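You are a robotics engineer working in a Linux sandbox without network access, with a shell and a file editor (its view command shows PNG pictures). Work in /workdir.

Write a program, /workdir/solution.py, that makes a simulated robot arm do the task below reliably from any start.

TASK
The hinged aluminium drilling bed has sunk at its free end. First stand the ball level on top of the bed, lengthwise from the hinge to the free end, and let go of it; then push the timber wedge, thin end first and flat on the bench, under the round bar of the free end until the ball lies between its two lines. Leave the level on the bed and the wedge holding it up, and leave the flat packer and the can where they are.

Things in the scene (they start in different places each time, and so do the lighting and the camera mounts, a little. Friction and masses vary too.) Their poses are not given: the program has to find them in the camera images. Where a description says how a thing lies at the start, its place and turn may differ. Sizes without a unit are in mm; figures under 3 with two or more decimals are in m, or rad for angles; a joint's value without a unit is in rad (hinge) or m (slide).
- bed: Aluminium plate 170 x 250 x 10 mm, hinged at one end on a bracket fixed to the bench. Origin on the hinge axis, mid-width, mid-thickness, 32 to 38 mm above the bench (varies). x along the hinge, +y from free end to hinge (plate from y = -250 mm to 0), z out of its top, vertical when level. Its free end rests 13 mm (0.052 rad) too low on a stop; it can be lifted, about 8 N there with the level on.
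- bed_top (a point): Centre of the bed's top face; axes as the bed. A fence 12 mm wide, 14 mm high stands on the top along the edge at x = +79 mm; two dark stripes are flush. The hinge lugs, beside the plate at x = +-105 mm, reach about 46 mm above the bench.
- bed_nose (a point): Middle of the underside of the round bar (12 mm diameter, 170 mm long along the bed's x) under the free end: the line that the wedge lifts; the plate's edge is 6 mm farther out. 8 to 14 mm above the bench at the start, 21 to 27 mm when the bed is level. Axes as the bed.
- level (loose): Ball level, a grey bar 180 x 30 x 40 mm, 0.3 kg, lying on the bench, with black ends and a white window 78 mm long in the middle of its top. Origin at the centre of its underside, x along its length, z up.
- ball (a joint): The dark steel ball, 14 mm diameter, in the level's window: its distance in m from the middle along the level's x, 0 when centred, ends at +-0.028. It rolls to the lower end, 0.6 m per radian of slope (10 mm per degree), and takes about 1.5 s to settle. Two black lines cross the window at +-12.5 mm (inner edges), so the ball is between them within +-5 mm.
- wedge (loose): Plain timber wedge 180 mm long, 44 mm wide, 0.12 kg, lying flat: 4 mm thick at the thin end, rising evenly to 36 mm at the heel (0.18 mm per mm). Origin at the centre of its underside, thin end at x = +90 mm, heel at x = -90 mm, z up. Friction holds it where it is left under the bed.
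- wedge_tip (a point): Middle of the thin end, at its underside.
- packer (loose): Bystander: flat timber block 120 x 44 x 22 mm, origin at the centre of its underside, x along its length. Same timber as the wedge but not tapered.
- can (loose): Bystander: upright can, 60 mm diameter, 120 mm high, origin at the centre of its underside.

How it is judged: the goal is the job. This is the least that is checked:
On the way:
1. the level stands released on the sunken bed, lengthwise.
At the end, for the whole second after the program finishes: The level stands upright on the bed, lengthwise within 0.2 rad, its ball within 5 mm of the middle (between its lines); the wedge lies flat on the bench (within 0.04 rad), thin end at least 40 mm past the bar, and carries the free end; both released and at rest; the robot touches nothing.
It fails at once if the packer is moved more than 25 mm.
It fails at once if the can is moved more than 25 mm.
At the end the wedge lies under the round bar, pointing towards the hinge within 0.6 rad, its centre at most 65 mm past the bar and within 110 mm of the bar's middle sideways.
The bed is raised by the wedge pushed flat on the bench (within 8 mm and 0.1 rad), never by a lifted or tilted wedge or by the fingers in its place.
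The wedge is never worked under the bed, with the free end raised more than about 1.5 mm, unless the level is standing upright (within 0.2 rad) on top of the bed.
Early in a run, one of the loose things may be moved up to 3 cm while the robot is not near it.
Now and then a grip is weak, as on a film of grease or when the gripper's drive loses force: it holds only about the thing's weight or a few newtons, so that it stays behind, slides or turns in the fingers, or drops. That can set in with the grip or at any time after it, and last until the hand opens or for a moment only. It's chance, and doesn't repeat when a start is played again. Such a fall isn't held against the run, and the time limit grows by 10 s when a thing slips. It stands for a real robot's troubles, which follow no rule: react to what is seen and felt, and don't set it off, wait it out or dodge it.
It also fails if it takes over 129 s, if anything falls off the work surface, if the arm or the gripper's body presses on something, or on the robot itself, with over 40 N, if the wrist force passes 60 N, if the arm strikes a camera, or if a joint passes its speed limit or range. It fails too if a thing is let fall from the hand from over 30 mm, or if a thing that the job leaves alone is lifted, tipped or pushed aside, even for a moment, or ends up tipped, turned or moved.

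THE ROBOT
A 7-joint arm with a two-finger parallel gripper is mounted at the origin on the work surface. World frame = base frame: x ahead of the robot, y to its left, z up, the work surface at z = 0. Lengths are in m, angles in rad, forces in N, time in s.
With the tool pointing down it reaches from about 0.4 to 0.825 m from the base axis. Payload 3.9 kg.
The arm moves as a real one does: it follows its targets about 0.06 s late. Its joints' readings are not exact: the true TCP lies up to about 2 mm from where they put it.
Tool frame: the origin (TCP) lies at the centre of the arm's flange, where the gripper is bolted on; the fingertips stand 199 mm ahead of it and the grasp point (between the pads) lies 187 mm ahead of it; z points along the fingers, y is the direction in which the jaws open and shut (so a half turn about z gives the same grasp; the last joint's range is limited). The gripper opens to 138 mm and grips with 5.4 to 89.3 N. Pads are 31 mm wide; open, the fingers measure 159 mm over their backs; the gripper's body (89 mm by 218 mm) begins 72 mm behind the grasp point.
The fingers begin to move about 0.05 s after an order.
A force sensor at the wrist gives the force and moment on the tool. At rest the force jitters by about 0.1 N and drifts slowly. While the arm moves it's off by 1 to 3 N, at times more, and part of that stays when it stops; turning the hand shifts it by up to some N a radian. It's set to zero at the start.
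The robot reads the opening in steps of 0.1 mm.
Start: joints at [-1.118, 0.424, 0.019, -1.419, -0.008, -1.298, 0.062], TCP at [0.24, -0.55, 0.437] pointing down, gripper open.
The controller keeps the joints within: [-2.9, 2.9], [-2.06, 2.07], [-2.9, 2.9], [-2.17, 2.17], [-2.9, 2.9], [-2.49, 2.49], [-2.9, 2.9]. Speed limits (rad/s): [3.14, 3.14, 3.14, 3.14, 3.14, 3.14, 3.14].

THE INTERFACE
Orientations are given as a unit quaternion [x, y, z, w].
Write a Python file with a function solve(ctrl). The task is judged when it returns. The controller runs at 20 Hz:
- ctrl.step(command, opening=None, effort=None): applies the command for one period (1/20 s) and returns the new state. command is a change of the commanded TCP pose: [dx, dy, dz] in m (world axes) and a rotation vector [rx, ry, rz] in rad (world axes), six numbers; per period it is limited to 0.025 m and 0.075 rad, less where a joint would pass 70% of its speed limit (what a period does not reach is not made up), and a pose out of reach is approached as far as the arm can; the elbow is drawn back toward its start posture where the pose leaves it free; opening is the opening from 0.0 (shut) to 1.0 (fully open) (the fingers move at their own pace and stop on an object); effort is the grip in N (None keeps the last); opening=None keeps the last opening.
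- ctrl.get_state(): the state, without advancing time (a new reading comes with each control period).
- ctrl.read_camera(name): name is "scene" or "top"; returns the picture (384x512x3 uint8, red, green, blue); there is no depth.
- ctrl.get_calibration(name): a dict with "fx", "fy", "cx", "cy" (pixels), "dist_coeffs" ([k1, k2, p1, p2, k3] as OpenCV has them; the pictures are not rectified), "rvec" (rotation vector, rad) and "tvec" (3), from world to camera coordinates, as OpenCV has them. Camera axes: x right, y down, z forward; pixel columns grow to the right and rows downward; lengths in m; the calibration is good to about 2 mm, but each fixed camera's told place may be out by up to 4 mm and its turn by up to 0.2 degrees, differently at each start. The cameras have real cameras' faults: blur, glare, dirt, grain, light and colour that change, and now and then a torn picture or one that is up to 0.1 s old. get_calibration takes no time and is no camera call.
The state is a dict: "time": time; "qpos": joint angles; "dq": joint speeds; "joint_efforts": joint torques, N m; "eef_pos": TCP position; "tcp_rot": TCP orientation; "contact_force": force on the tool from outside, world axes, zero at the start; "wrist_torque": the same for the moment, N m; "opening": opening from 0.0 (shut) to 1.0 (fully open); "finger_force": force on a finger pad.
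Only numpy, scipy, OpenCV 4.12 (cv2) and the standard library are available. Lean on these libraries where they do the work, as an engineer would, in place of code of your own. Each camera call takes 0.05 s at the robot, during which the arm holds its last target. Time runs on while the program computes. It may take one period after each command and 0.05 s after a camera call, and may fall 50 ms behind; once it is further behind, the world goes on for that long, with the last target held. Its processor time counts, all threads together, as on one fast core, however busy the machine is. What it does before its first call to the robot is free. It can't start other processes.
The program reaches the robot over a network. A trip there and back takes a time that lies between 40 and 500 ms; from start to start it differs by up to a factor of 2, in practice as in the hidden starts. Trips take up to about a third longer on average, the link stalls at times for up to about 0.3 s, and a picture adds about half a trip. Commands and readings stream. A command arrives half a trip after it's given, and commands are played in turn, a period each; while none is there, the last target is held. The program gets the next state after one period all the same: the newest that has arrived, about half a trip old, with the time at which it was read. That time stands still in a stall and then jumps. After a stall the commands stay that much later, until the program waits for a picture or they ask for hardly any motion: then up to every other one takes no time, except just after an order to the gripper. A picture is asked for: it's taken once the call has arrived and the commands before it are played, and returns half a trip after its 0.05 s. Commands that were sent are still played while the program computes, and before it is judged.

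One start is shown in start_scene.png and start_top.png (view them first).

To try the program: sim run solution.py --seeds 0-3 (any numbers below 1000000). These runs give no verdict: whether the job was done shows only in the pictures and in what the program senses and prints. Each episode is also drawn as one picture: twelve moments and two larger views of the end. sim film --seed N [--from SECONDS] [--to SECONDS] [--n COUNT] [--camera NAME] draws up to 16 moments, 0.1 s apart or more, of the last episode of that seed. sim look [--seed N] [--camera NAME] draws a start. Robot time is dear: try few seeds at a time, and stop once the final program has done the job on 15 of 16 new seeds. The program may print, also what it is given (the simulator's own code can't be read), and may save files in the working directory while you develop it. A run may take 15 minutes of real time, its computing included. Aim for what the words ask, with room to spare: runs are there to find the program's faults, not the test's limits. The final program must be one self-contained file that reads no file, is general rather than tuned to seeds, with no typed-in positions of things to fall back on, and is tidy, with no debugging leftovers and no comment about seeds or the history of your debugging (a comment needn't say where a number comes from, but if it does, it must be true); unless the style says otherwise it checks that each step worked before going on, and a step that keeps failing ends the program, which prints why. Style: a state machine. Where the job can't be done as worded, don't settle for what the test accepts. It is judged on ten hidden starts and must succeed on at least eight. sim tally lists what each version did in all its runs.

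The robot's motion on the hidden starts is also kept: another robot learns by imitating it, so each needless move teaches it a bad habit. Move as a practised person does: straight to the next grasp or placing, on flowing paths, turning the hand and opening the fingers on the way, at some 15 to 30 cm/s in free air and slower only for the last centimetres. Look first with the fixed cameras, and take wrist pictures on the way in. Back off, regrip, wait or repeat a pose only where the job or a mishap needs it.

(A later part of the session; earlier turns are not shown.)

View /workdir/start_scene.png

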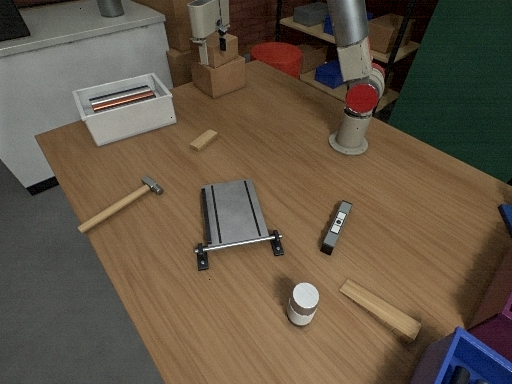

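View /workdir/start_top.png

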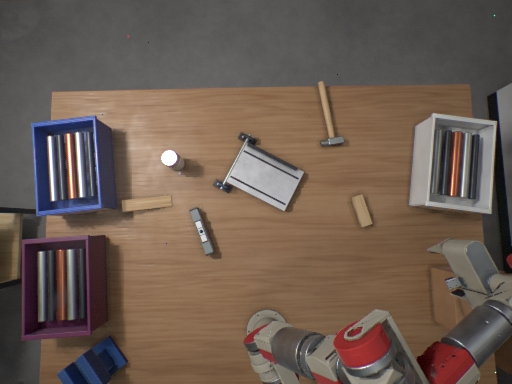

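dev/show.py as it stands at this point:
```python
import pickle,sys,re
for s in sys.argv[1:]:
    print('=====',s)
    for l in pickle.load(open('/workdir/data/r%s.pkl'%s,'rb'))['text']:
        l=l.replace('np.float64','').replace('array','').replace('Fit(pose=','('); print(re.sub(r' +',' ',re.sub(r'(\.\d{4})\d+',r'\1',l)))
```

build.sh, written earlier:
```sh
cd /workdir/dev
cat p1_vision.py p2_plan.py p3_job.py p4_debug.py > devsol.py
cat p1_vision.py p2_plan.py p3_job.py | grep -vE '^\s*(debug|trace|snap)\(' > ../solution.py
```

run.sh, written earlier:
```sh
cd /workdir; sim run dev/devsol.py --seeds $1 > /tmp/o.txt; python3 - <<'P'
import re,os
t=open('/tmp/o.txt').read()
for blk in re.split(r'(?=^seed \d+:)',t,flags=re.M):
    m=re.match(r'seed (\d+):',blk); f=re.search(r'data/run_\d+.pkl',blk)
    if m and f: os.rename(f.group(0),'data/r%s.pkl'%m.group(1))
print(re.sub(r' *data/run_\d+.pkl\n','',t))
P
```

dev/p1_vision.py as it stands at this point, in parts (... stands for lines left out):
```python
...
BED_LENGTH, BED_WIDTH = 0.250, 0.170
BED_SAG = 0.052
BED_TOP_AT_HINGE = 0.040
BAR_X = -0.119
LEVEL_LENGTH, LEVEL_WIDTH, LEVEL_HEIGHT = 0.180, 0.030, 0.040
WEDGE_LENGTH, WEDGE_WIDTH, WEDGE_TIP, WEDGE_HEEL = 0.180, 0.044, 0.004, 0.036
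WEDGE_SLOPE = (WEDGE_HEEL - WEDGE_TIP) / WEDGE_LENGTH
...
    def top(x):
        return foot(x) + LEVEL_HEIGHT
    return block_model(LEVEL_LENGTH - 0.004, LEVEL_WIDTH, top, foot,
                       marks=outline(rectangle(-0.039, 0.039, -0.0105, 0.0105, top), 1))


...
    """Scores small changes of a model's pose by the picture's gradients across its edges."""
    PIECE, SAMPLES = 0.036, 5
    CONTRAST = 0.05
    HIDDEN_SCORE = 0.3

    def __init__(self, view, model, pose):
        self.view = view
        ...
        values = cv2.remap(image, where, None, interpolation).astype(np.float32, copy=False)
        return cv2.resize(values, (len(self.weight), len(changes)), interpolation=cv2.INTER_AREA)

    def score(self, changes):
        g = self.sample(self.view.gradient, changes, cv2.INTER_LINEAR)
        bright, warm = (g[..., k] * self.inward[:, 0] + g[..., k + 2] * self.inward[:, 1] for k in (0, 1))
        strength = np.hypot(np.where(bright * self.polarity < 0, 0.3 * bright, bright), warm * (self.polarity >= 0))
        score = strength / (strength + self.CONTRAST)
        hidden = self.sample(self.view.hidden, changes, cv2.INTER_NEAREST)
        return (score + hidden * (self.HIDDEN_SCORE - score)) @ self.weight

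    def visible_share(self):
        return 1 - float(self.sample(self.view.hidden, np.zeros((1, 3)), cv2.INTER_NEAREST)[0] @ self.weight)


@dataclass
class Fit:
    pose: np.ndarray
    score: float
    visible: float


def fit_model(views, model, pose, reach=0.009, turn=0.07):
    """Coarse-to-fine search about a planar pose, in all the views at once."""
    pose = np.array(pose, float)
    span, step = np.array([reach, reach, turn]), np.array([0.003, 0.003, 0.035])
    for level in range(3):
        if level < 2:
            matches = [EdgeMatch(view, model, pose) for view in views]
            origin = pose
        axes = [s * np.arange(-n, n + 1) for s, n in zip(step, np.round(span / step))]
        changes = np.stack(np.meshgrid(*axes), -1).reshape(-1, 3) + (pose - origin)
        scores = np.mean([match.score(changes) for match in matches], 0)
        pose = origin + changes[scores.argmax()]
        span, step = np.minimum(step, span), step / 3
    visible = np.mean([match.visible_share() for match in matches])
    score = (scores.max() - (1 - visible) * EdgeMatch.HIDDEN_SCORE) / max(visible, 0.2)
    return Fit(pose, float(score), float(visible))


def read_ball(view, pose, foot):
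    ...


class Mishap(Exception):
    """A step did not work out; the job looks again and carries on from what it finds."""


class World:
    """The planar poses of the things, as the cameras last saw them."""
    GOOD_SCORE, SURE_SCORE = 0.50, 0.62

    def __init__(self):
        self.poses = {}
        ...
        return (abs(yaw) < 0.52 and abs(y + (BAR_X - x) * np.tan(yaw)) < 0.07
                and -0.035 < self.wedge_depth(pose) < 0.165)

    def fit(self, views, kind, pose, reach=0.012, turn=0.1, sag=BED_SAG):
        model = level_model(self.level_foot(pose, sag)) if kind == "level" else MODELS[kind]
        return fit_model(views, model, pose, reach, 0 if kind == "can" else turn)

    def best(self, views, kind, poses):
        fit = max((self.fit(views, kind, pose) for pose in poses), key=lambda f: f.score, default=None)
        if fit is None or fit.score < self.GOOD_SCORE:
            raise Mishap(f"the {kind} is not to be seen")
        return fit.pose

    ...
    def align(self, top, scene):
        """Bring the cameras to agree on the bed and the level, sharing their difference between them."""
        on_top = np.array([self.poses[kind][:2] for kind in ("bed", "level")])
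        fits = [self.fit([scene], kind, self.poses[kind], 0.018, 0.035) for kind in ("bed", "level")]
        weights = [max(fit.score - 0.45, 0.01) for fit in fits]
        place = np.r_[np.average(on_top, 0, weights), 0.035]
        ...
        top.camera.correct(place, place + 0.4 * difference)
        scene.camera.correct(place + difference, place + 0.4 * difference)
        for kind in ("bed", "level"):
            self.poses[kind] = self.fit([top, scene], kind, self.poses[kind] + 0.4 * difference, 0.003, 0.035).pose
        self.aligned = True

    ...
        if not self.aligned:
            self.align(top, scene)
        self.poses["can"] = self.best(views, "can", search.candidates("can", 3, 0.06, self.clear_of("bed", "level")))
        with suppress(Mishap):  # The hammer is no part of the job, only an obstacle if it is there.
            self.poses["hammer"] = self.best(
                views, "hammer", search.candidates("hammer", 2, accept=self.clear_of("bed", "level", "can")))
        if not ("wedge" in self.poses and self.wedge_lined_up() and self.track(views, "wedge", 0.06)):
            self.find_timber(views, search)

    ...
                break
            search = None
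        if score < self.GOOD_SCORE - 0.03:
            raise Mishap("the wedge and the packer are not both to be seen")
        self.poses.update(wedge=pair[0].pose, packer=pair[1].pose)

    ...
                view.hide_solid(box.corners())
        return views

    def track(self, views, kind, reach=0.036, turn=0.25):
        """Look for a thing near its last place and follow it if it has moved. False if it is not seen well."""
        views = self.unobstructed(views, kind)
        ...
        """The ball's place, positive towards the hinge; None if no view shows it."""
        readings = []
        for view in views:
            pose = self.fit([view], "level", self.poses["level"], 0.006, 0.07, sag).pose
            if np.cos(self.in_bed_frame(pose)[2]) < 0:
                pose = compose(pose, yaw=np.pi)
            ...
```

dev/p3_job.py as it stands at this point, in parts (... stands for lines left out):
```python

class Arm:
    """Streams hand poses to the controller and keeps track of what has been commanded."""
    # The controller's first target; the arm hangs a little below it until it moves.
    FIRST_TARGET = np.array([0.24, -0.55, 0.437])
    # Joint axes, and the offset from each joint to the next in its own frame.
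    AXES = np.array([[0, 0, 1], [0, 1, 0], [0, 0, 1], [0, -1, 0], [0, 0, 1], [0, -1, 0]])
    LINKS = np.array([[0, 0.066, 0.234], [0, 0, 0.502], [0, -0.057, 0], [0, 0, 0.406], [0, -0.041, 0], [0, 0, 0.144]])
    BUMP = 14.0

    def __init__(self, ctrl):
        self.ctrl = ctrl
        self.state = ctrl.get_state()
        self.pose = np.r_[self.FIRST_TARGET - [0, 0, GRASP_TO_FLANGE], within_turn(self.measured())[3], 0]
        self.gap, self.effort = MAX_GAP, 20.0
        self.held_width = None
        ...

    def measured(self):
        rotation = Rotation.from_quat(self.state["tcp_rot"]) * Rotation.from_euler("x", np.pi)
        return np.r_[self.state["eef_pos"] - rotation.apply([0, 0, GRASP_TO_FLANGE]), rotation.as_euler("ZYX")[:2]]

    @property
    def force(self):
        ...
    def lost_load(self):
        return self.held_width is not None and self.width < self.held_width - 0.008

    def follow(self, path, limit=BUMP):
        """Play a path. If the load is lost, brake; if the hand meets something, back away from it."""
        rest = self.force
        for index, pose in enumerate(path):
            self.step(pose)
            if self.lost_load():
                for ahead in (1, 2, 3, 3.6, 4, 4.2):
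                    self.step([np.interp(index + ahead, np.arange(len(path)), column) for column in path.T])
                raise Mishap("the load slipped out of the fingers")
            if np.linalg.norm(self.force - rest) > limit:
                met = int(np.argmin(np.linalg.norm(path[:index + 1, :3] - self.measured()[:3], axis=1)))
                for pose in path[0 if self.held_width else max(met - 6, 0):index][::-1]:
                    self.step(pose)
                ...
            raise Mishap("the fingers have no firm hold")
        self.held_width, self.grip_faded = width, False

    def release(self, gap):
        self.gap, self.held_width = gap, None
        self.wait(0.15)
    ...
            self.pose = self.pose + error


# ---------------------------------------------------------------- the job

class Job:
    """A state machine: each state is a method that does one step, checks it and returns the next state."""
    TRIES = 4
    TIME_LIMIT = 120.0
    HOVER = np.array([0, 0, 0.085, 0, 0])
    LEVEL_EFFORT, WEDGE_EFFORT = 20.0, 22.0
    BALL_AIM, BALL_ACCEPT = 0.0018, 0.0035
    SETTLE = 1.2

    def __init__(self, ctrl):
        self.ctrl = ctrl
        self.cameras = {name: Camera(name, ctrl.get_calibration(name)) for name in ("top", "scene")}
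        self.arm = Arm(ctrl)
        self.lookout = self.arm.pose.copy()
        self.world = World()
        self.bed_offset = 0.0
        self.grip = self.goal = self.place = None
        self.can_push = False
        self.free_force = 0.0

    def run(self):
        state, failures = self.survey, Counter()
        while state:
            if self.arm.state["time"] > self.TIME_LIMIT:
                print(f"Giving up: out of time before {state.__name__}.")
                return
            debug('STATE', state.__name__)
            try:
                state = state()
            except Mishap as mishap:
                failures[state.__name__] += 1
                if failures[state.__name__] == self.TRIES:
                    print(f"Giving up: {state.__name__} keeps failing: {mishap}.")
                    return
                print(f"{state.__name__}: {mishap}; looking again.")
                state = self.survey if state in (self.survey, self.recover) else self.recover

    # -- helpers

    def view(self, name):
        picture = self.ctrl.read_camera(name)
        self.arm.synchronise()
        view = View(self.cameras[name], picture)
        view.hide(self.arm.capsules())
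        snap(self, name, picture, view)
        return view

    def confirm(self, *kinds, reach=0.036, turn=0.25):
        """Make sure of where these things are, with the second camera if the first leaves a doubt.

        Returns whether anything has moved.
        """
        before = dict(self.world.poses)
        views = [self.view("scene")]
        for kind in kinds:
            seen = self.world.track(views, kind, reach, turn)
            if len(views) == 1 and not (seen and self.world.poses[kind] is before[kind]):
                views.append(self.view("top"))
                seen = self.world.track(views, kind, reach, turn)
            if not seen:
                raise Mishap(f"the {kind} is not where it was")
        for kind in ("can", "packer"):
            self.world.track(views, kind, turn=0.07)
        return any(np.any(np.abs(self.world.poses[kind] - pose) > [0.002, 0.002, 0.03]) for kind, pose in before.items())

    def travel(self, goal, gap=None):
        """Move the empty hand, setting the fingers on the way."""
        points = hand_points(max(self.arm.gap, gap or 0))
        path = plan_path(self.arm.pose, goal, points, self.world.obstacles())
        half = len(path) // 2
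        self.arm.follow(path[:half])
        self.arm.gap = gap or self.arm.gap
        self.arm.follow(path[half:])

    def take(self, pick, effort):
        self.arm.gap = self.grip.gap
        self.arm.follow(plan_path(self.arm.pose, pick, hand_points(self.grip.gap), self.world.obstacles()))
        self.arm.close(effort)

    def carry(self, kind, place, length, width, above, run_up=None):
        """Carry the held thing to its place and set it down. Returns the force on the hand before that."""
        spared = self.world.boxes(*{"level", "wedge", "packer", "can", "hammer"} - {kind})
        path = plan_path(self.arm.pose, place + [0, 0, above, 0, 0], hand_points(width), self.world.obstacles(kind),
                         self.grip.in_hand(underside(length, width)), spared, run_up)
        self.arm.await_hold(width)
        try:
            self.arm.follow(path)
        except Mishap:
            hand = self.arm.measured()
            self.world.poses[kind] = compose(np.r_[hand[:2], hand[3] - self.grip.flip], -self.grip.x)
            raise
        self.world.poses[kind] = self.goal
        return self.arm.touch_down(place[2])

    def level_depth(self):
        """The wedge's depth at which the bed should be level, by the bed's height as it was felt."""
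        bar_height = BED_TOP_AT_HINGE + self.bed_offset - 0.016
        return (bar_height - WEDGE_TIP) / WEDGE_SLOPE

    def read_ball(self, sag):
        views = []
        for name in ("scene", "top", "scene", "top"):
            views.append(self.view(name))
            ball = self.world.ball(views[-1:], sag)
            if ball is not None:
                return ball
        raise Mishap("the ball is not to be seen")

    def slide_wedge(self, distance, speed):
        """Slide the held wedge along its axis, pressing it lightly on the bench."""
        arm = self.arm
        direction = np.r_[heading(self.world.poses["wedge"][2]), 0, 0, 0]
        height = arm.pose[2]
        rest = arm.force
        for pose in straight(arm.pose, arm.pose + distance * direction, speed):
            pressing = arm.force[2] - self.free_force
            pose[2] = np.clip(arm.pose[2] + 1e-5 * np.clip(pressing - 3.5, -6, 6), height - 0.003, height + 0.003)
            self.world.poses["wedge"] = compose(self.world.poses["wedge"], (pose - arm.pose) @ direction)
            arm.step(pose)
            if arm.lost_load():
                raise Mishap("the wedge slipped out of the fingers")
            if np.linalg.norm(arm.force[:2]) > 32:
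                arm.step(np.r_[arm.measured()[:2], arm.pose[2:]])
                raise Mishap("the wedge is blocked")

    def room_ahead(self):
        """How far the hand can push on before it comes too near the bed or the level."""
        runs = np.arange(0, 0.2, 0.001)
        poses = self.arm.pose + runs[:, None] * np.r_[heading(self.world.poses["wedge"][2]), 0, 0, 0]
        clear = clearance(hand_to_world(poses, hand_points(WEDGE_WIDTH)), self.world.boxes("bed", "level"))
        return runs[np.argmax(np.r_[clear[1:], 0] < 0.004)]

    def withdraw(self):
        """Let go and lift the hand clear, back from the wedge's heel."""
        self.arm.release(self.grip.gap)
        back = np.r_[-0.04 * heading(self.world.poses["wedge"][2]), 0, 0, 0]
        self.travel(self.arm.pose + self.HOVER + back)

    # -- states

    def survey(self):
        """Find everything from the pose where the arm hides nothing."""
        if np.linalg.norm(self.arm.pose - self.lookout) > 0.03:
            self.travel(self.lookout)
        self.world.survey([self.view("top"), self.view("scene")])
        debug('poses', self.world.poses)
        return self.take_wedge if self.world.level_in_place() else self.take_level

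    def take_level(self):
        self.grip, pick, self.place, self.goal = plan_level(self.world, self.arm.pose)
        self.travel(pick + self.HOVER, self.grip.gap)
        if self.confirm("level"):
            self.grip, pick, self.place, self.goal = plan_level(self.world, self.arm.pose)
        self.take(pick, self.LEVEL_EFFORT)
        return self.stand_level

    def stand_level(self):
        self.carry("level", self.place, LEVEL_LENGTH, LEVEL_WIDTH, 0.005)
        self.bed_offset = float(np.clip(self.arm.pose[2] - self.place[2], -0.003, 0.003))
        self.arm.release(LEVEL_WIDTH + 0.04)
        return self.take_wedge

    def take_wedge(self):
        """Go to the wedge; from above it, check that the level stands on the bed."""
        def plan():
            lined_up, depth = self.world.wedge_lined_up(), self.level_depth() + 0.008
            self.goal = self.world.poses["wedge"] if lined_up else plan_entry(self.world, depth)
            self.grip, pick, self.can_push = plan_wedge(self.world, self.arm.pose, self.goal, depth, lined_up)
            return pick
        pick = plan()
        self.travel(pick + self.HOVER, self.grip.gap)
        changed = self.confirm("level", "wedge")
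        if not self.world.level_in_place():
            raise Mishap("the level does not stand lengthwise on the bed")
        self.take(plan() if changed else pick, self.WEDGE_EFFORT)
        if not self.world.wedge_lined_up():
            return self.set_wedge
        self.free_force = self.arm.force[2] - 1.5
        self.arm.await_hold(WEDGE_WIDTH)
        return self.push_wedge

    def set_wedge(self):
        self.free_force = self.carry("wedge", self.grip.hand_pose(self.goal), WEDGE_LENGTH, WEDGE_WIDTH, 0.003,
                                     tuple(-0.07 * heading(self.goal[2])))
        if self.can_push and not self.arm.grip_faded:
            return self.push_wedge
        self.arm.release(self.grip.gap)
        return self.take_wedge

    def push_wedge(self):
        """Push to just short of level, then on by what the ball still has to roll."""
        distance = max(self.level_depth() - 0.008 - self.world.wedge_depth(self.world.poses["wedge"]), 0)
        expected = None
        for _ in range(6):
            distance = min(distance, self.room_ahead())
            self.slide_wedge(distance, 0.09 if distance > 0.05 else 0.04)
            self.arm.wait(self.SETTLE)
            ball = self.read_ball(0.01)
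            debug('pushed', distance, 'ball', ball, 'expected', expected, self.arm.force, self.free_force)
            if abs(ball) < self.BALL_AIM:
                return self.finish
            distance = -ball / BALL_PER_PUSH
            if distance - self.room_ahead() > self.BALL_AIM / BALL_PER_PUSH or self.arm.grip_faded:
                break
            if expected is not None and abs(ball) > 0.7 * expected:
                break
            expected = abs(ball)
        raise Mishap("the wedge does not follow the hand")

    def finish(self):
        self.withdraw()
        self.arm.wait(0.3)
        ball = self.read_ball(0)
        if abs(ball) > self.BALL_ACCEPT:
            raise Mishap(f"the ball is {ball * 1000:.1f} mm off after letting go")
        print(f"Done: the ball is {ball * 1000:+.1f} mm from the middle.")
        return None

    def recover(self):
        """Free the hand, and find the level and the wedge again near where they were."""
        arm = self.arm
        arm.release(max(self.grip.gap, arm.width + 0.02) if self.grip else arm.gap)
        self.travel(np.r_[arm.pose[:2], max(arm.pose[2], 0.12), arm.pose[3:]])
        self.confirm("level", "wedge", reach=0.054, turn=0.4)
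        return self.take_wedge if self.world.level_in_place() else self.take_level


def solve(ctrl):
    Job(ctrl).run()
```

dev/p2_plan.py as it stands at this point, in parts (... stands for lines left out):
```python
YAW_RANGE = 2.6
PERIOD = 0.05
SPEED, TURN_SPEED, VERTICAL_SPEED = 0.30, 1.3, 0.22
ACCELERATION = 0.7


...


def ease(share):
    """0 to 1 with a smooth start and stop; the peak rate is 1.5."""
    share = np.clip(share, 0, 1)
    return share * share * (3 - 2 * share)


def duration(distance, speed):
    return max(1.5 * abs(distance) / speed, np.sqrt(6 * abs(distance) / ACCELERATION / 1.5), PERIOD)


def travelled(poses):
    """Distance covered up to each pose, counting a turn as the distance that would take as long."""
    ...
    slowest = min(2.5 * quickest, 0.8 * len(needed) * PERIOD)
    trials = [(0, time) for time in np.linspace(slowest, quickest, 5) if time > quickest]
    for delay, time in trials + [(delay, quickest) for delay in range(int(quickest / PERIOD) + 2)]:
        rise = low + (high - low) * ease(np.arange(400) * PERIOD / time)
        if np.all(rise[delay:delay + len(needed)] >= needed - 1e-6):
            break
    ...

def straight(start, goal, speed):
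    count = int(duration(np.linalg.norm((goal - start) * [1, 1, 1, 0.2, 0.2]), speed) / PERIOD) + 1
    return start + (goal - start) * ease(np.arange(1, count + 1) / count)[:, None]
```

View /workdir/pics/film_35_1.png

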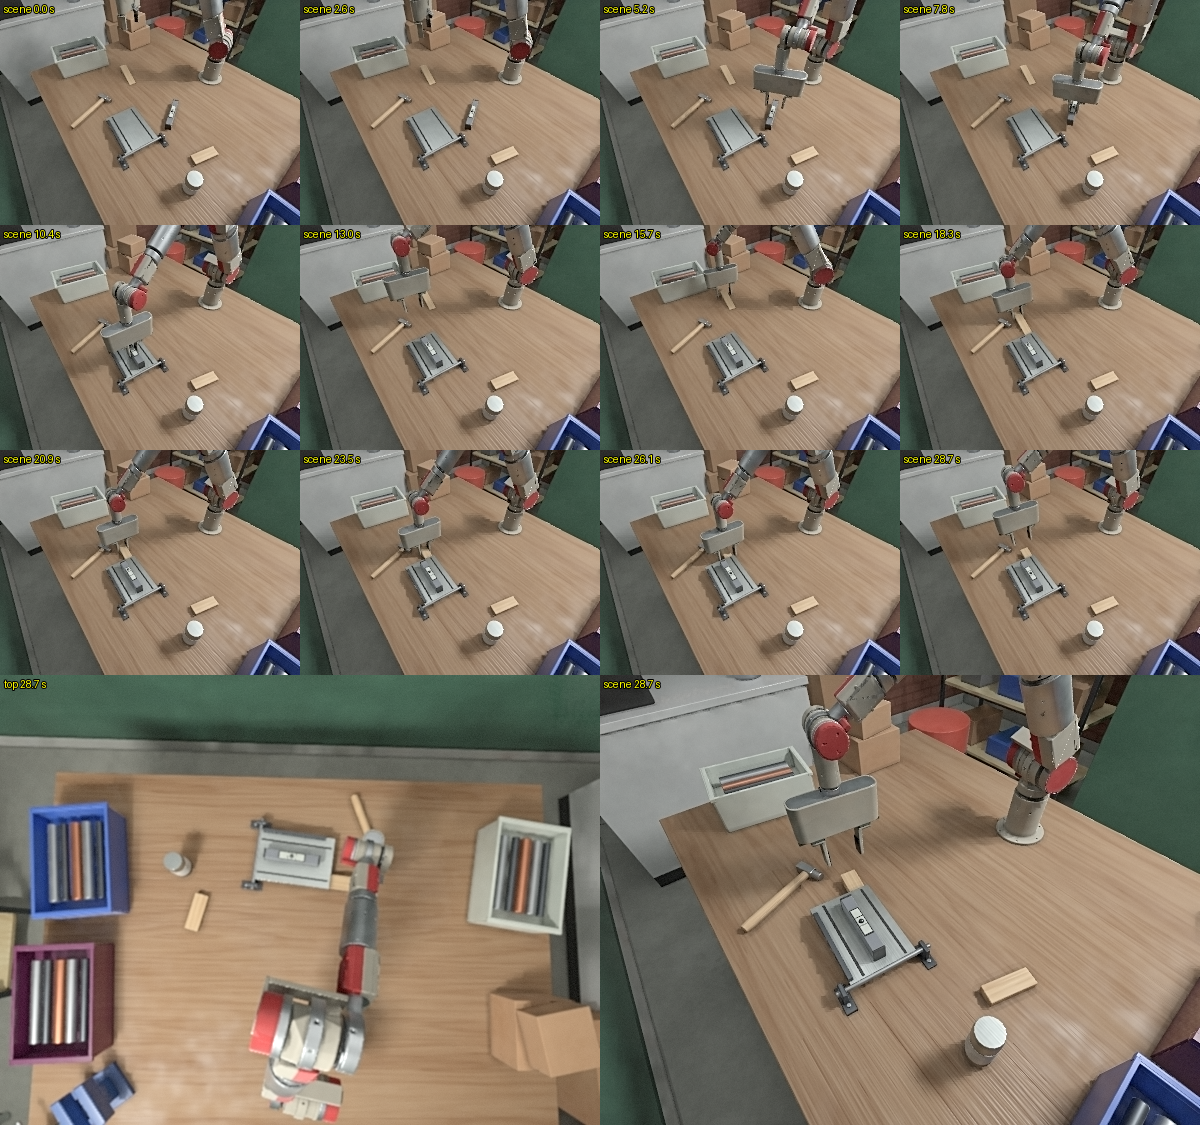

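```bash
cd /workdir/dev; cat > ed.py <<'E'
def sub(f,*pairs):
    s=open(f).read()
    for a,b in pairs:
        assert s.count(a)==1,(a,s.count(a)); s=s.replace(a,b)
    open(f,'w').write(s)
def between(f,a,b,new):
    s=open(f).read(); i=s.index(a); j=s.index(b,i) if b else len(s)
    open(f,'w').write(s[:i]+new+s[j:])
E
python3 - <<'E'
from ed import *
V,P,J='p1_vision.py','p2_plan.py','p3_job.py'
sub(V,("    HIDDEN_SCORE = 0.3\n",""),("-0.0105, 0.0105, top), 1))","-0.0105, 0.0105, top), 1, 2.0))"),
('''what it finds."""
''','''what it finds."""


class NotSeen(Mishap):
    """A thing is not where it was, or not to be seen at all."""
'''),('raise Mishap(f"the {kind} is not to be seen")','raise NotSeen(f"the {kind} is not to be seen")'),('raise Mishap("the wedge and','raise NotSeen("the wedge and'),("suppress(Mishap)","suppress(NotSeen)"),
('self.track(views, "wedge", 0.06)','self.track(views, "wedge")'))
between(V,"    def score(self, changes):","def read_ball",'''    def score(self, changes):
        """For each change, the weighted sum of the visible edges' scores, and the sum of their weights."""
        g = self.sample(self.view.gradient, changes, cv2.INTER_LINEAR)
        bright, warm = (g[..., k] * self.inward[:, 0] + g[..., k + 2] * self.inward[:, 1] for k in (0, 1))
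        strength = np.hypot(np.where(bright * self.polarity < 0, 0.3 * bright, bright), warm * (self.polarity >= 0))
        visible = self.sample(self.view.hidden, changes, cv2.INTER_NEAREST) < 0.3
        return (visible * strength / (strength + self.CONTRAST)) @ self.weight, visible @ self.weight


@dataclass
class Fit:
    """The score runs from 0 to 1; visible is 1 for each view that shows the whole thing."""
    pose: np.ndarray
    score: float
    visible: float


def fit_model(views, model, pose, span):
    """Coarse-to-fine search in all the views at once, within span (along, across, yaw) of a planar pose."""
    doubt, neutral_score = 0.08, 0.4
    pose, span = np.array(pose, float), np.array(span, float)
    step = np.where(span > [0.02, 0.02, 0.12], [0.004, 0.004, 0.045], [0.003, 0.003, 0.035])
    for stage in range(3):
        if stage < 2:
            matches, origin = [EdgeMatch(view, model, pose) for view in views], pose
        axes = [s * np.arange(-n, n + 1) for s, n in zip(step, np.round(span / step))]
        changes = to_world(np.r_[0, 0, pose[2]], np.stack(np.meshgrid(*axes), -1).reshape(-1, 3)) + (pose - origin)
        total, visible = np.sum([match.score(changes) for match in matches], 0)
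        scores = (total + doubt * neutral_score) / (visible + doubt)
        best = scores.argmax()
        pose = origin + changes[best]
        span, step = np.minimum(step, span), step / 3
    return Fit(pose, float(scores[best]), float(visible[best]))


''')
sub(V,('''    def fit(self, views, kind, pose, reach=0.012, turn=0.1, sag=BED_SAG):''','''    def fit(self, views, kind, pose, span=(0.012, 0.012, 0.1), sag=BED_SAG):'''),
('''pose, reach, 0 if kind == "can" else turn)''','''pose, (*span[:2], 0 if kind == "can" else span[2]))'''),
("self.poses[kind], 0.018, 0.035)","self.poses[kind], (0.018, 0.018, 0.035))"),("0.4 * difference, 0.003, 0.035)","0.4 * difference, self.TRIM)"),
("GOOD_SCORE, SURE_SCORE = 0.50, 0.62\n","GOOD_SCORE, SURE_SCORE = 0.49, 0.60\n    TRIM = (0.003, 0.003, 0.035)\n"))
between(V,"    def track(","    def ball(",'''    def track(self, views, kind):
        """Look for a thing near its last place and follow it if it has moved. False if it is not seen well."""
        views, pose = self.unobstructed(views, kind), self.poses[kind]
        under_bed = kind == "wedge" and self.wedge_lined_up()
        span = (0.05, 0.012, 0.1) if under_bed else (0.04, 0.04, 0.1 if kind == "packer" else 0.3)
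        still, moved = self.fit(views, kind, pose, self.TRIM), self.fit(views, kind, pose, span)
        has_moved = moved.score > max(still.score + 0.04, self.SURE_SCORE) and moved.visible > 0.6 * still.visible
        fit = moved if has_moved else still
        debug('track', kind, len(views), still, moved, pose)
        if under_bed and fit.visible < 0.3 and self.wedge_depth(pose) > 0.06:
            return True  # Too little of it shows; its place is known from the hand and the ball.
        if fit.visible < 0.35 or fit.score < self.GOOD_SCORE:
            return False
        if kind == "level" and (has_moved or self.on_bed(fit.pose)):
            if not any(read_ball(view, fit.pose, self.level_foot(fit.pose)) for view in views):
                return False
        if has_moved or len(views) > 1:
            self.poses[kind] = fit.pose
        return True

''')
sub(V,('self.poses["level"], 0.006, 0.07, sag)','self.poses["level"], (0.009, 0.006, 0.07), sag)'))

sub(P,('''the peak rate is 1.5."""
    share = np.clip(share, 0, 1)
    return share * share * (3 - 2 * share)''','''the peak rate is 1.5."""
    share = np.clip(share, 0, 1)
    return share * share * (3 - 2 * share)


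def glide(share):
    """Like ease, but gentler at both ends; the peak rate is 1.875."""
    share = np.clip(share, 0, 1)
    return share ** 3 * (10 - 15 * share + 6 * share ** 2)'''),
("max(1.5 * abs(distance) / speed, np.sqrt(6 * abs(distance) / ACCELERATION / 1.5), PERIOD)","max(1.875 * abs(distance) / speed, np.sqrt(5.8 * abs(distance) / ACCELERATION), PERIOD)"),
("(high - low) * ease(","(high - low) * glide("),("(goal - start) * ease(np.arange(1","(goal - start) * glide(np.arange(1"),("ACCELERATION = 0.7","ACCELERATION = 0.8"))

sub(J,('''    # The controller's first target; the arm hangs a little below it until it moves.
    FIRST_TARGET = np.array([0.24, -0.55, 0.437])
''','''    # The controller's first target, as a hand pose; the arm hangs a little below it until it moves.
    START = np.array([0.24, -0.55, 0.437 - GRASP_TO_FLANGE, -1.16, 0])
'''),("np.r_[self.FIRST_TARGET - [0, 0, GRASP_TO_FLANGE], within_turn(self.measured())[3], 0]","self.START.copy()"),
("        self.lookout = self.arm.pose.copy()\n",""),("self.arm.pose - self.lookout","self.arm.pose - Arm.START"),("self.travel(self.lookout)","self.travel(Arm.START)"),
('''        rest = self.force
        for index, pose''','''        for index, pose'''),("def follow(self, path, limit=BUMP):","def follow(self, path):"),
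('''            if np.linalg.norm(self.force - rest) > limit:
''','''            under_way = np.linalg.norm(self.measured()[:3] - path[0, :3]) > 0.008
            if under_way and np.linalg.norm(self.force) > self.BUMP:
'''),("BUMP = 14.0","BUMP = 16.0"),
('''        return np.r_[self.state["eef_pos"] - rotation.apply([0, 0, GRASP_TO_FLANGE]), rotation.as_euler("ZYX")[:2]]
''','''        yaw, pitch, _ = rotation.as_euler("ZYX")
        position = self.state["eef_pos"] - rotation.apply([0, 0, GRASP_TO_FLANGE])
        return np.r_[position, self.pose[3] + wrap(yaw - self.pose[3]), pitch]
'''),
("        self.state = ctrl.get_state()\n        self.pose = self.START.copy()","        self.state = ctrl.get_state()\n        self.pose = self.START.copy()"),
)
between(J,"    def release(self, gap):","# ---------------------------------------------------------------- the job",'''    def relax(self):
        """Under load the arm lags its target, and would make that up with a lunge once the load is gone."""
        start, rest = self.pose, self.measured()
        for share in (0.3, 0.7, 1.0):
            self.step(start + share * (rest - start))

    def release(self, gap):
        self.gap, self.held_width = gap, None
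        self.wait(0.15)

    def touch_down(self, expected):
        """Lower the load slowly until it is felt to rest."""
        while self.pose[2] > expected - 0.012:
            height, force = self.readings[-1]
            free = np.median([f for z, f in self.readings[-45:] if z > height + 0.0012][-10:] or [force])
            if min(f for _, f in self.readings[-2:]) > free + 2.5 and height < expected + 0.012:
                debug('touch', (height - expected) * 1e3, (self.pose[2] - height) * 1e3, force, free)
                self.step(np.r_[self.pose[:2], min(height, self.pose[2] + 0.004), self.pose[3:]])
                return
            if self.lost_load():
                raise Mishap("the load slipped out of the fingers")
            self.step(self.pose - [0, 0, self.CREEP * PERIOD, 0, 0])
        raise Mishap("the load does not come to rest where it should")

    def check_arrival(self):
        """With a free hand at rest: adopt the measured pose if the controller could not follow the commands."""
        def astray(limit):
            return np.linalg.norm((self.measured() - self.pose) * [1, 1, 1, 0.2, 0.2]) > limit
        debug('sync', (self.measured() - self.pose) * 1e3, self.state['qpos'])
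        if astray(0.012):
            self.wait(0.8)
            if astray(0.008):
                self.pose = self.measured()


''')
sub(J,("    BUMP = 16.0\n","    BUMP = 16.0\n    CREEP = 0.0045\n"))
between(J,"class Job:","def solve",'''class Job:
    """A state machine: each state is a method that does one step, checks it and returns the next state."""
    TRIES = 4
    TIME_LIMIT = 120.0
    HOVER = np.array([0, 0, 0.085, 0, 0])
    LEVEL_EFFORT, WEDGE_EFFORT = 20.0, 22.0
    BALL_AIM, BALL_ACCEPT = 0.002, 0.0035
    SETTLE = 1.1

    def __init__(self, ctrl):
        self.ctrl = ctrl
        self.cameras = {name: Camera(name, ctrl.get_calibration(name)) for name in ("top", "scene")}
        self.arm = Arm(ctrl)
        self.world = World()
        self.bed_offset = 0.0  # How much higher than nominal the bed was felt to be.
        self.grip = None
        self.goal = None       # Where the thing in the hand is to go ...
        self.place = None      # ... and the hand's pose there.
        self.can_push = False

    def run(self):
        state, failures = self.survey, Counter()
        while state:
            name = state.__name__
            if self.arm.state["time"] > self.TIME_LIMIT:
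                print(f"Giving up: out of time before {name}.")
                return
            debug('STATE', name)
            try:
                state = state()
            except Mishap as mishap:
                failures[name] += 1
                if failures[name] == self.TRIES:
                    print(f"Giving up: {name} keeps failing: {mishap}.")
                    return
                print(f"{name}: {mishap}; trying again.")
                state = self.survey if isinstance(mishap, NotSeen) else self.recover

    # -- looking

    def view(self, name):
        picture = self.ctrl.read_camera(name)
        self.arm.state = self.ctrl.get_state()
        view = View(self.cameras[name], picture)
        view.hide(self.arm.capsules())
        snap(self, name, picture, view)
        return view

    def confirm(self, *kinds):
        """Make sure of where these things are, with the second camera if the first leaves a doubt.

        Returns whether anything has moved.
        """
        poses = self.world.poses
        before = dict(poses)
        views = [self.view("scene")]
        self.arm.check_arrival()
        for kind in kinds:
            seen = self.world.track(views, kind)
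            if len(views) == 1 and not (seen and poses[kind] is before[kind]):
                views.append(self.view("top"))
                seen = self.world.track(views, kind)
            if not seen:
                raise NotSeen(f"the {kind} is not where it was")
        for kind in ("wedge", "can", "packer"):
            if kind not in kinds:
                self.world.track(views, kind)
        return any(np.any(np.abs(poses[kind] - before[kind]) > [0.002, 0.002, 0.03]) for kind in before)

    def read_ball(self, sag):
        for name in ("scene", "top", "scene", "top"):
            ball = self.world.ball(self.view(name), sag)
            if ball is not None:
                return ball
        raise Mishap("the ball is not to be seen")

    # -- moving

    def travel(self, goal, gap=None):
        """Move the empty hand, setting the fingers on the way."""
        points = hand_points(max(self.arm.gap, gap or 0))
        path = plan_path(self.arm.pose, goal, points, self.world.obstacles())
        half = len(path) // 2
        self.arm.follow(path[:half])
        self.arm.gap = gap or self.arm.gap
        self.arm.follow(path[half:])

    def take(self, pick, effort):
        self.arm.gap = self.grip.gap
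        self.arm.follow(plan_path(self.arm.pose, pick, hand_points(self.grip.gap), self.world.obstacles()))
        self.arm.close(effort)

    def held_pose(self):
        """The planar pose of the thing in the hand, if it has not slipped."""
        hand = self.arm.measured()
        return compose(np.r_[hand[:2], hand[3] - self.grip.flip], -self.grip.x)

    def carry(self, kind, length, width, above, run_up=None):
        """Carry the thing that the fingers are closing on to just above its place."""
        spared = self.world.boxes(*{"level", "wedge", "packer", "can", "hammer"} - {kind})
        path = plan_path(self.arm.pose, self.place + [0, 0, above, 0, 0], hand_points(width),
                         self.world.obstacles(kind), self.grip.in_hand(underside(length, width)), spared, run_up)
        self.arm.await_hold(width)
        self.place[2] += np.clip(self.arm.measured()[2] - self.arm.pose[2], -0.002, 0.002)
        try:
            self.arm.follow(path)
        except Mishap:
            self.world.poses[kind] = self.held_pose()
            raise
        self.world.poses[kind] = self.goal

    def level_depth(self):
        """The wedge's depth at which the bed should be level, by the bed's height as it was felt."""
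        return (BED_TOP_AT_HINGE + self.bed_offset - BAR_BELOW_TOP - WEDGE_TIP) / WEDGE_SLOPE

    def room_ahead(self, hand, direction):
        """How far the hand can push on before it comes too near the bed or the level."""
        runs = np.arange(0, 0.2, 0.001)
        points = hand_to_world(hand + runs[:, None] * direction, hand_points(WEDGE_WIDTH))
        clear = clearance(points, self.world.boxes("bed", "level"))
        return runs[np.argmax(np.r_[clear[1:], 0] < 0.003)]

    def slide_wedge(self, distance, direction):
        """Slide the held wedge along the bench, and wait for the ball to settle."""
        arm = self.arm
        lag = (arm.pose - arm.measured()) @ direction
        if lag * distance < 0:
            arm.relax()
        path = straight(arm.pose, arm.pose + distance * direction, 0.11 if distance > 0.05 else 0.045)
        for pose in [*path] + [path[-1]] * round(self.SETTLE / PERIOD):
            arm.step(pose)
            if arm.lost_load():
                raise Mishap("the wedge slipped out of the fingers")
            if np.linalg.norm(arm.force) > 35:
                raise Mishap("the wedge is blocked")
            self.world.poses["wedge"] = self.held_pose()

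    # -- states

    def survey(self):
        """Find everything, from the start pose, where the arm hides nothing."""
        if np.linalg.norm(self.arm.pose - Arm.START) > 0.03:
            self.travel(Arm.START)
        self.world.survey([self.view("top"), self.view("scene")])
        debug('poses', self.world.poses)
        return self.take_wedge if self.world.level_in_place() else self.take_level

    def take_level(self):
        self.grip, pick, self.place, self.goal = plan_level(self.world, self.arm.pose)
        self.travel(pick + self.HOVER, self.grip.gap)
        if self.confirm("level"):
            self.grip, pick, self.place, self.goal = plan_level(self.world, self.arm.pose)
        self.take(pick, self.LEVEL_EFFORT)
        return self.stand_level

    def stand_level(self):
        self.carry("level", LEVEL_LENGTH, LEVEL_WIDTH, 0.0045)
        self.arm.touch_down(self.place[2])
        self.bed_offset = float(np.clip(self.arm.pose[2] - self.place[2], -0.003, 0.003))
        self.arm.release(LEVEL_WIDTH + 0.04)
        return self.take_wedge

    def take_wedge(self):
        """Go to the wedge; from above it, check that the level stands on the bed."""
        def plan():
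            lined_up, depth = self.world.wedge_lined_up(), self.level_depth() + 0.005
            self.goal = self.world.poses["wedge"] if lined_up else plan_entry(self.world, depth)
            self.grip, pick, self.can_push = plan_wedge(self.world, self.arm.pose, self.goal, depth, lined_up)
            self.place = self.grip.hand_pose(self.goal)
            return pick
        pick = plan()
        self.travel(pick + self.HOVER, self.grip.gap)
        changed = self.confirm("level", "wedge")
        if not self.world.level_in_place():
            raise Mishap("the level does not stand lengthwise on the bed")
        self.take(plan() if changed else pick, self.WEDGE_EFFORT)
        if not self.world.wedge_lined_up():
            return self.set_wedge
        self.arm.await_hold(WEDGE_WIDTH)
        return self.push_wedge

    def set_wedge(self):
        """Lay the wedge in front of the bar, with the hand as high as when it took it from the bench."""
        self.carry("wedge", WEDGE_LENGTH, WEDGE_WIDTH, 0.002, tuple(-0.07 * heading(self.goal[2])))
        self.arm.follow(np.linspace(self.arm.pose, self.place, 8)[1:])
        if self.can_push and not self.arm.grip_faded:
            return self.push_wedge
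        self.arm.wait(0.15)
        self.arm.release(self.grip.gap)
        return self.take_wedge

    def push_wedge(self):
        """Push to just short of level, then on by what the ball still has to roll."""
        world, arm = self.world, self.arm
        direction = np.r_[heading(world.poses["wedge"][2]), 0, 0, 0]
        distance = self.level_depth() - 0.005 - world.wedge_depth(world.poses["wedge"])
        distance = np.clip(distance, 0, self.room_ahead(arm.pose, direction))
        slip = None
        for _ in range(6):
            self.slide_wedge(distance, direction)
            ball = self.read_ball(0.01)
            depth = self.level_depth() + ball / BALL_PER_PUSH
            slip, last_slip = world.wedge_depth(world.poses["wedge"]) - depth, slip
            debug('pushed', distance, 'ball', ball, 'slip', slip, arm.force, (arm.measured() - arm.pose) * 1e3)
            if abs(ball) < self.BALL_AIM:
                return self.finish
            distance = -ball / BALL_PER_PUSH
            room = self.room_ahead(arm.measured(), direction)
            slipping = abs(slip - last_slip) > 0.008 if last_slip is not None else slip > 0.03
            if slipping or arm.grip_faded or distance > room + 0.003:
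                world.poses["wedge"] = slid(world, world.poses["wedge"], depth)
                raise Mishap("the wedge slips in the fingers")
            distance = min(distance, room)
        raise Mishap("the ball does not come to the middle")

    def finish(self):
        """Let go, lift the hand back from the heel, and check that the ball has stayed in the middle."""
        self.arm.relax()
        self.arm.release(self.grip.gap)
        self.travel(self.arm.pose + self.HOVER - np.r_[0.04 * heading(self.world.poses["wedge"][2]), 0, 0, 0])
        self.arm.wait(0.2)
        ball = self.read_ball(0)
        if abs(ball) > self.BALL_ACCEPT:
            raise Mishap(f"the ball is {ball * 1000:.1f} mm off after letting go")
        print(f"Done: the ball is {ball * 1000:+.1f} mm from the middle.")
        return None

    def recover(self):
        """Free the hand and lift it clear; the next state looks again before it grips."""
        arm = self.arm
        arm.wait(0.5)
        arm.relax()
        arm.release(max(self.grip.gap, arm.width + 0.02) if self.grip else arm.gap)
        arm.wait(0.2)
        if arm.pose[2] < 0.10:
            arm.follow(straight(arm.pose, np.r_[arm.pose[:2], 0.10, arm.pose[3:]], VERTICAL_SPEED))
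        return self.take_wedge if self.world.level_in_place() else self.take_level


''')
sub(V,("BAR_X = -0.119\n","BAR_X, BAR_BELOW_TOP = -0.119, 0.016\n"))
between(V,"    def ball(",None,'''    def ball(self, view, sag):
        """The ball's place, positive towards the hinge; None if the view does not show it."""
        pose = self.fit([view], "level", self.poses["level"], (0.009, 0.006, 0.07), sag).pose
        if np.cos(self.in_bed_frame(pose)[2]) < 0:
            pose = compose(pose, yaw=np.pi)
        reading = read_ball(view, pose, self.level_foot(pose, sag))
        debug('ball', view.camera.name, reading)
        return reading[0] if reading and reading[1] < 0.002 else None
''')
E
sh build.sh; sh run.sh 2-4; python3 show.py 2 3 4 | grep -vE 'track (can|packer)|poses'
```

```text
seed 2: ran (28.89 s, 0.73 s of it while the program computed)
  peaks (forces smoothed over 0.04 s; joint_speed as a share of its limit): {'wrist_N': 17.91, 'joint_speed': 0.63}
  printed:
    Done: the ball is +1.7 mm from the middle.
seed 3: ran (33.7 s, 0.93 s of it while the program computed)
  peaks (forces smoothed over 0.04 s; joint_speed as a share of its limit): {'wrist_N': 16.79, 'joint_speed': 0.45}
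  printed:
    Done: the ball is -0.2 mm from the middle.
seed 4: ran (31.05 s, 1.01 s of it while the program computed)
  peaks (forces smoothed over 0.04 s; joint_speed as a share of its limit): {'wrist_N': 12.37, 'joint_speed': 0.39}
  printed:
    take_level: the hand met something on its way; trying again.
    Done: the ball is +0.2 mm from the middle.
seed 2 drawn, picture: /workdir/pics/film_38_2.png
seed 3 drawn, picture: /workdir/pics/film_38_3.png
seed 4 drawn, picture: /workdir/pics/film_38_4.png
3 run

===== 2
0.00 STATE survey
0.76 STATE take_level
0.76 grip Grip(x=(0.015), z=(0.0209), flip=3.1415, pitch=(0.0), gap=0.07) clear 0.0154 [0.] [0.]
0.76 path (0.4, None, None) top 0.2500 n 66 0 0
5.00 sync [ 0.808 -7.3506 0.2482 -11.4404 -4.7483] [ 0.2116 0.429 0.2572 -1.8126 -0.1397 -0.9191 1.5921]
5.00 track level 1 (([0.5235, 0.1765, 2.1081]), score=0.6622, visible=0.4946) (([0.5234, 0.1765, 2.1026]), score=0.6619, visible=0.4946) [0.521 0.1762 2.0926]
5.00 track wedge 1 (([0.4846, 0.3542, 6.1533]), score=0.2658, visible=0.8505) (([0.4894, 0.3828, 6.165 ]), score=0.8016, visible=0.9999) [0.4804 0.3557 6.165 ]
5.00 grip Grip(x=(0.015), z=(0.0209), flip=3.1415, pitch=(0.0), gap=0.07) clear 0.0154 [0.] [0.]
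5.00 path (None, None, None) top 0.1060 n 16 0 8
6.09 STATE stand_level
6.09 path (None, None, None) top 0.0907 n 49 10 4
6.65 closed 0.0300 19.9704
10.04 touch 2.0591 -2.7918 0.1597 -5.1738
10.23 STATE take_wedge
10.23 entry [-0.119 0.01 0. ] 0.0197
10.23 grip Grip(x=-0.074, z=(0.0180), flip=0, pitch=(0.0), gap=0.0839) clear 0.0739 [0.] [0.]
10.23 home 0.0134 0.0197
10.23 path (None, None, None) top 0.1177 n 60 4 0
13.81 sync [ 2.9508 -4.3143 0.3047 -6.1583 -4.001 ] [ 0.617 0.4721 0.2628 -1.7499 -0.1532 -0.9396 1.0675]
13.81 track level 1 (([ 0.5002, -0.0509, 1.0957]), score=0.6437, visible=1.0000) (([ 0.547 , -0.0547, 1.1146]), score=0.6362, visible=1.0000) [ 0.5035 -0.0481 1.0996]
13.81 track wedge 1 (([0.4898, 0.3831, 6.165 ]), score=0.7797, visible=0.9999) (([0.4899, 0.3832, 6.165 ]), score=0.7797, visible=0.9999) [0.4894 0.3828 6.165 ]
13.81 path (None, None, None) top 0.1030 n 16 0 8
14.72 STATE set_wedge
14.72 path (0.4, (0, 0.55), ((-0.0317), (-0.0623))) top 0.1230 n 79 3 7
15.22 closed 0.0444 22.0010
19.51 STATE push_wedge
23.45 ball scene ((-0.0062), 0.0007)
23.45 pushed 0.1371 ball -0.0063 slip -0.0017 [-4.3085 -8.0849 9.7809] [ -3.3198 -10.8141 -0.2483 -1.3079 14.3497]
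25.66 ball scene ((0.0017), 0.0009)
25.66 pushed 0.0144 ball 0.0017 slip -0.0056 [-4.2091 -8.401 10.1041] [ -3.7098 -10.6297 -0.2518 -1.1491 14.2505]
25.66 STATE finish
25.97 path (None, None, None) top 0.1037 n 16 0 3
27.47 ball scene ((0.0017), 0.0008)
===== 3
0.00 STATE survey
0.99 STATE take_level
0.99 grip Grip(x=(0.0), z=(0.0209), flip=0, pitch=(0.0), gap=0.07) clear 0.0771 [0.] [0.]
0.99 path (0.4, None, None) top 0.2500 n 70 0 0
5.67 sync [-1.0774 -2.7625 -0.1595 -3.023 1.4426] [ 0.316 0.2331 0.3226 -2.1166 -0.1042 -0.8091 0.5953]
5.67 track level 1 (([0.3752, 0.2102, 0.126 ]), score=0.7347, visible=0.8523) (([0.3749, 0.2102, 0.1254]), score=0.7347, visible=0.8523) [0.3748 0.2115 0.1104]
5.67 track wedge 1 (([0.4882, 0.4664, 5.7249]), score=0.7857, visible=0.9999) (([0.4886, 0.4662, 5.726 ]), score=0.7854, visible=0.9999) [0.4882 0.4664 5.721 ]
5.67 path (None, None, None) top 0.1060 n 16 0 8
6.67 STATE stand_level
6.67 path (None, None, None) top 0.0888 n 50 9 4
7.27 closed 0.0300 19.9879
10.70 touch 1.8981 -2.5819 -0.0495 -5.0668
10.86 STATE take_wedge
10.86 entry [-0.119 0. 0. ] 0.0940
10.86 grip Grip(x=0.015, z=(0.0220), flip=0, pitch=(0.3), gap=0.0839) clear 0.0146 [0.] [0.]
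10.86 home -0.0380 0.0512
10.86 path (None, None, None) top 0.1206 n 56 4 0
14.37 sync [ 0.7017 0.3087 1.1562 0.7723 -3.3226] [ 0.6672 0.7582 -0.0277 -1.2278 0.3106 -1.2758 1.099 ]
14.37 track level 1 (([0.562 , 0.0821, 1.3189]), score=0.5958, visible=1.0000) (([0.562 , 0.0821, 1.3177]), score=0.5959, visible=1.0000) [0.5637 0.0858 1.2877]
14.37 track wedge 1 (([0.4876, 0.466 , 5.7326]), score=0.7633, visible=0.4912) (([0.4876, 0.4663, 5.731 ]), score=0.7633, visible=0.4912) [0.4882 0.4664 5.721 ]
14.37 path (None, None, None) top 0.1070 n 16 0 8
15.28 STATE set_wedge
15.28 path (0.4, None, ((-0.0195), (-0.0672))) top 0.0900 n 74 4 2
15.87 closed 0.0441 21.9999
20.22 STATE take_wedge
20.22 grip Grip(x=-0.074, z=(0.0180), flip=0, pitch=(0.0), gap=0.0839) clear 0.0946 [0.] [0.]
20.22 home 0.0143 0.0946
20.22 path (None, None, None) top 0.1030 n 22 1 0
21.94 sync [ 2.1157 5.0243 -1.0302 13.8249 -2.2478] [-0.3832 0.4167 0.0567 -1.8443 -0.0268 -0.8812 -1.6158]
21.94 track level 1 (([0.5625, 0.0851, 1.3227]), score=0.5872, visible=1.0000) (([0.562 , 0.0784, 1.2977]), score=0.6102, visible=1.0000) [0.5637 0.0858 1.2877]
21.94 track wedge 1 (([ 0.5 , -0.1345, 1.2877]), score=0.7746, visible=0.7578) (([ 0.5003, -0.1347, 1.2839]), score=0.7746, visible=0.7578) [ 0.4987 -0.138 1.2877]
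21.94 grip Grip(x=-0.074, z=(0.0180), flip=0, pitch=(0.0), gap=0.0839) clear 0.0946 [0.] [0.]
21.94 home 0.0143 0.0946
21.94 path (None, None, None) top 0.1030 n 16 0 8
23.65 closed 0.0441 22.0000
23.65 STATE push_wedge
27.72 ball scene ((-0.0089), 0.0005)
27.72 pushed 0.1362 ball -0.0090 slip -0.0025 [-3.1857 -9.8449 12.4605] [ -6.9724 -17.0301 1.1698 -10.3668 18.836 ]
30.32 ball scene ((-5.3514e-05), 0.0005)
30.32 pushed 0.0205 ball -0.0001 slip -0.0027 [-3.1704 -9.8768 13.1657] [ -6.6764 -17.3769 1.174 -10.3993 19.1143]
30.32 STATE finish
30.64 path (None, None, None) top 0.1042 n 16 0 3
32.20 ball scene ((-0.0001), 0.0005)
===== 4
0.00 STATE survey
0.83 STATE take_level
0.83 grip Grip(x=(0.0), z=(0.0209), flip=0, pitch=(0.0), gap=0.07) clear 0.0684 [0.] [0.]
0.83 path (0.4, None, None) top 0.2500 n 79 0 0
5.25 STATE recover
6.28 STATE take_level
6.28 grip Grip(x=(0.0), z=(0.0209), flip=0, pitch=(0.0), gap=0.07) clear 0.0684 [0.] [0.]
6.28 path (None, None, None) top 0.1925 n 42 0 0
9.00 sync [ 0.0754 -0.7129 0.2484 -0.0535 0.1149] [ 0.4521 0.4126 0.2182 -1.8373 -0.1117 -0.9034 -0.1375]
9.00 track level 1 (([0.4581, 0.2843, 0.9098]), score=0.4837, visible=0.7620) (([0.4448, 0.2979, 0.8593]), score=0.6875, visible=0.8878) [0.4539 0.2818 0.8593]
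9.61 track level 2 (([0.445 , 0.2981, 0.8632]), score=0.6967, visible=1.0604) (([0.4451, 0.2982, 0.8643]), score=0.6961, visible=1.0604) [0.4448 0.2979 0.8593]
9.61 track wedge 2 (([ 0.3871, -0.2513, -0.1206]), score=0.7409, visible=1.9999) (([ 0.3871, -0.2513, -0.1194]), score=0.7410, visible=1.9999) [ 0.3871 -0.2513 -0.1244]
9.61 grip Grip(x=(0.0), z=(0.0209), flip=0, pitch=(0.0), gap=0.07) clear 0.0571 [0.] [0.]
9.61 path (None, None, None) top 0.1060 n 16 0 7
10.72 STATE stand_level
10.72 path (None, None, None) top 0.0896 n 44 3 4
11.22 closed 0.0300 17.6397
14.22 touch 3.0288 -3.2043 1.3902 -4.1026
14.41 STATE take_wedge
14.41 entry [-0.119 0. 0. ] 0.0605
14.41 grip Grip(x=-0.074, z=(0.0201), flip=0, pitch=(0.15), gap=0.0839) clear 0.1655 [0.] [0.]
14.41 home 0.0053 0.0615
14.41 path (None, None, None) top 0.1175 n 52 4 0
17.57 sync [-0.1054 -0.4818 1.1044 -1.4845 -3.0528] [-0.2456 0.3632 -0.3491 -1.9926 0.0698 -0.9393 -0.5046]
17.57 track level 1 (([0.6382, 0.0169, 1.1268]), score=0.6571, visible=1.0000) (([0.6362, 0.0126, 1.1218]), score=0.6663, visible=1.0000) [0.6409 0.0207 1.0918]
17.57 track wedge 1 (([ 0.3872, -0.2526, -0.0894]), score=0.7659, visible=0.9999) (([ 0.3874, -0.2526, -0.0956]), score=0.7657, visible=0.9999) [ 0.3871 -0.2513 -0.1206]
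17.57 path (None, None, None) top 0.1052 n 16 0 8
18.53 STATE set_wedge
18.53 path (None, None, None) top 0.0442 n 43 4 3
19.03 closed 0.0441 21.6759
21.52 STATE push_wedge
25.62 ball scene ((-0.0055), 0.0005)
25.62 pushed 0.1424 ball -0.0056 slip -0.0066 [-1.8121 -5.7842 0.3199] [ -9.3526 -11.4508 0.4522 -9.652 19.8147]
27.77 ball scene ((0.0008), 0.0006)
27.77 pushed 0.0127 ball 0.0008 slip -0.0088 [-2.2927 -5.9962 0.4061] [ -9.3464 -11.887 0.4573 -9.9531 20.3584]
27.77 STATE finish
28.09 path (None, None, None) top 0.1058 n 16 0 3
29.61 ball scene ((0.0001), 0.0005)
```

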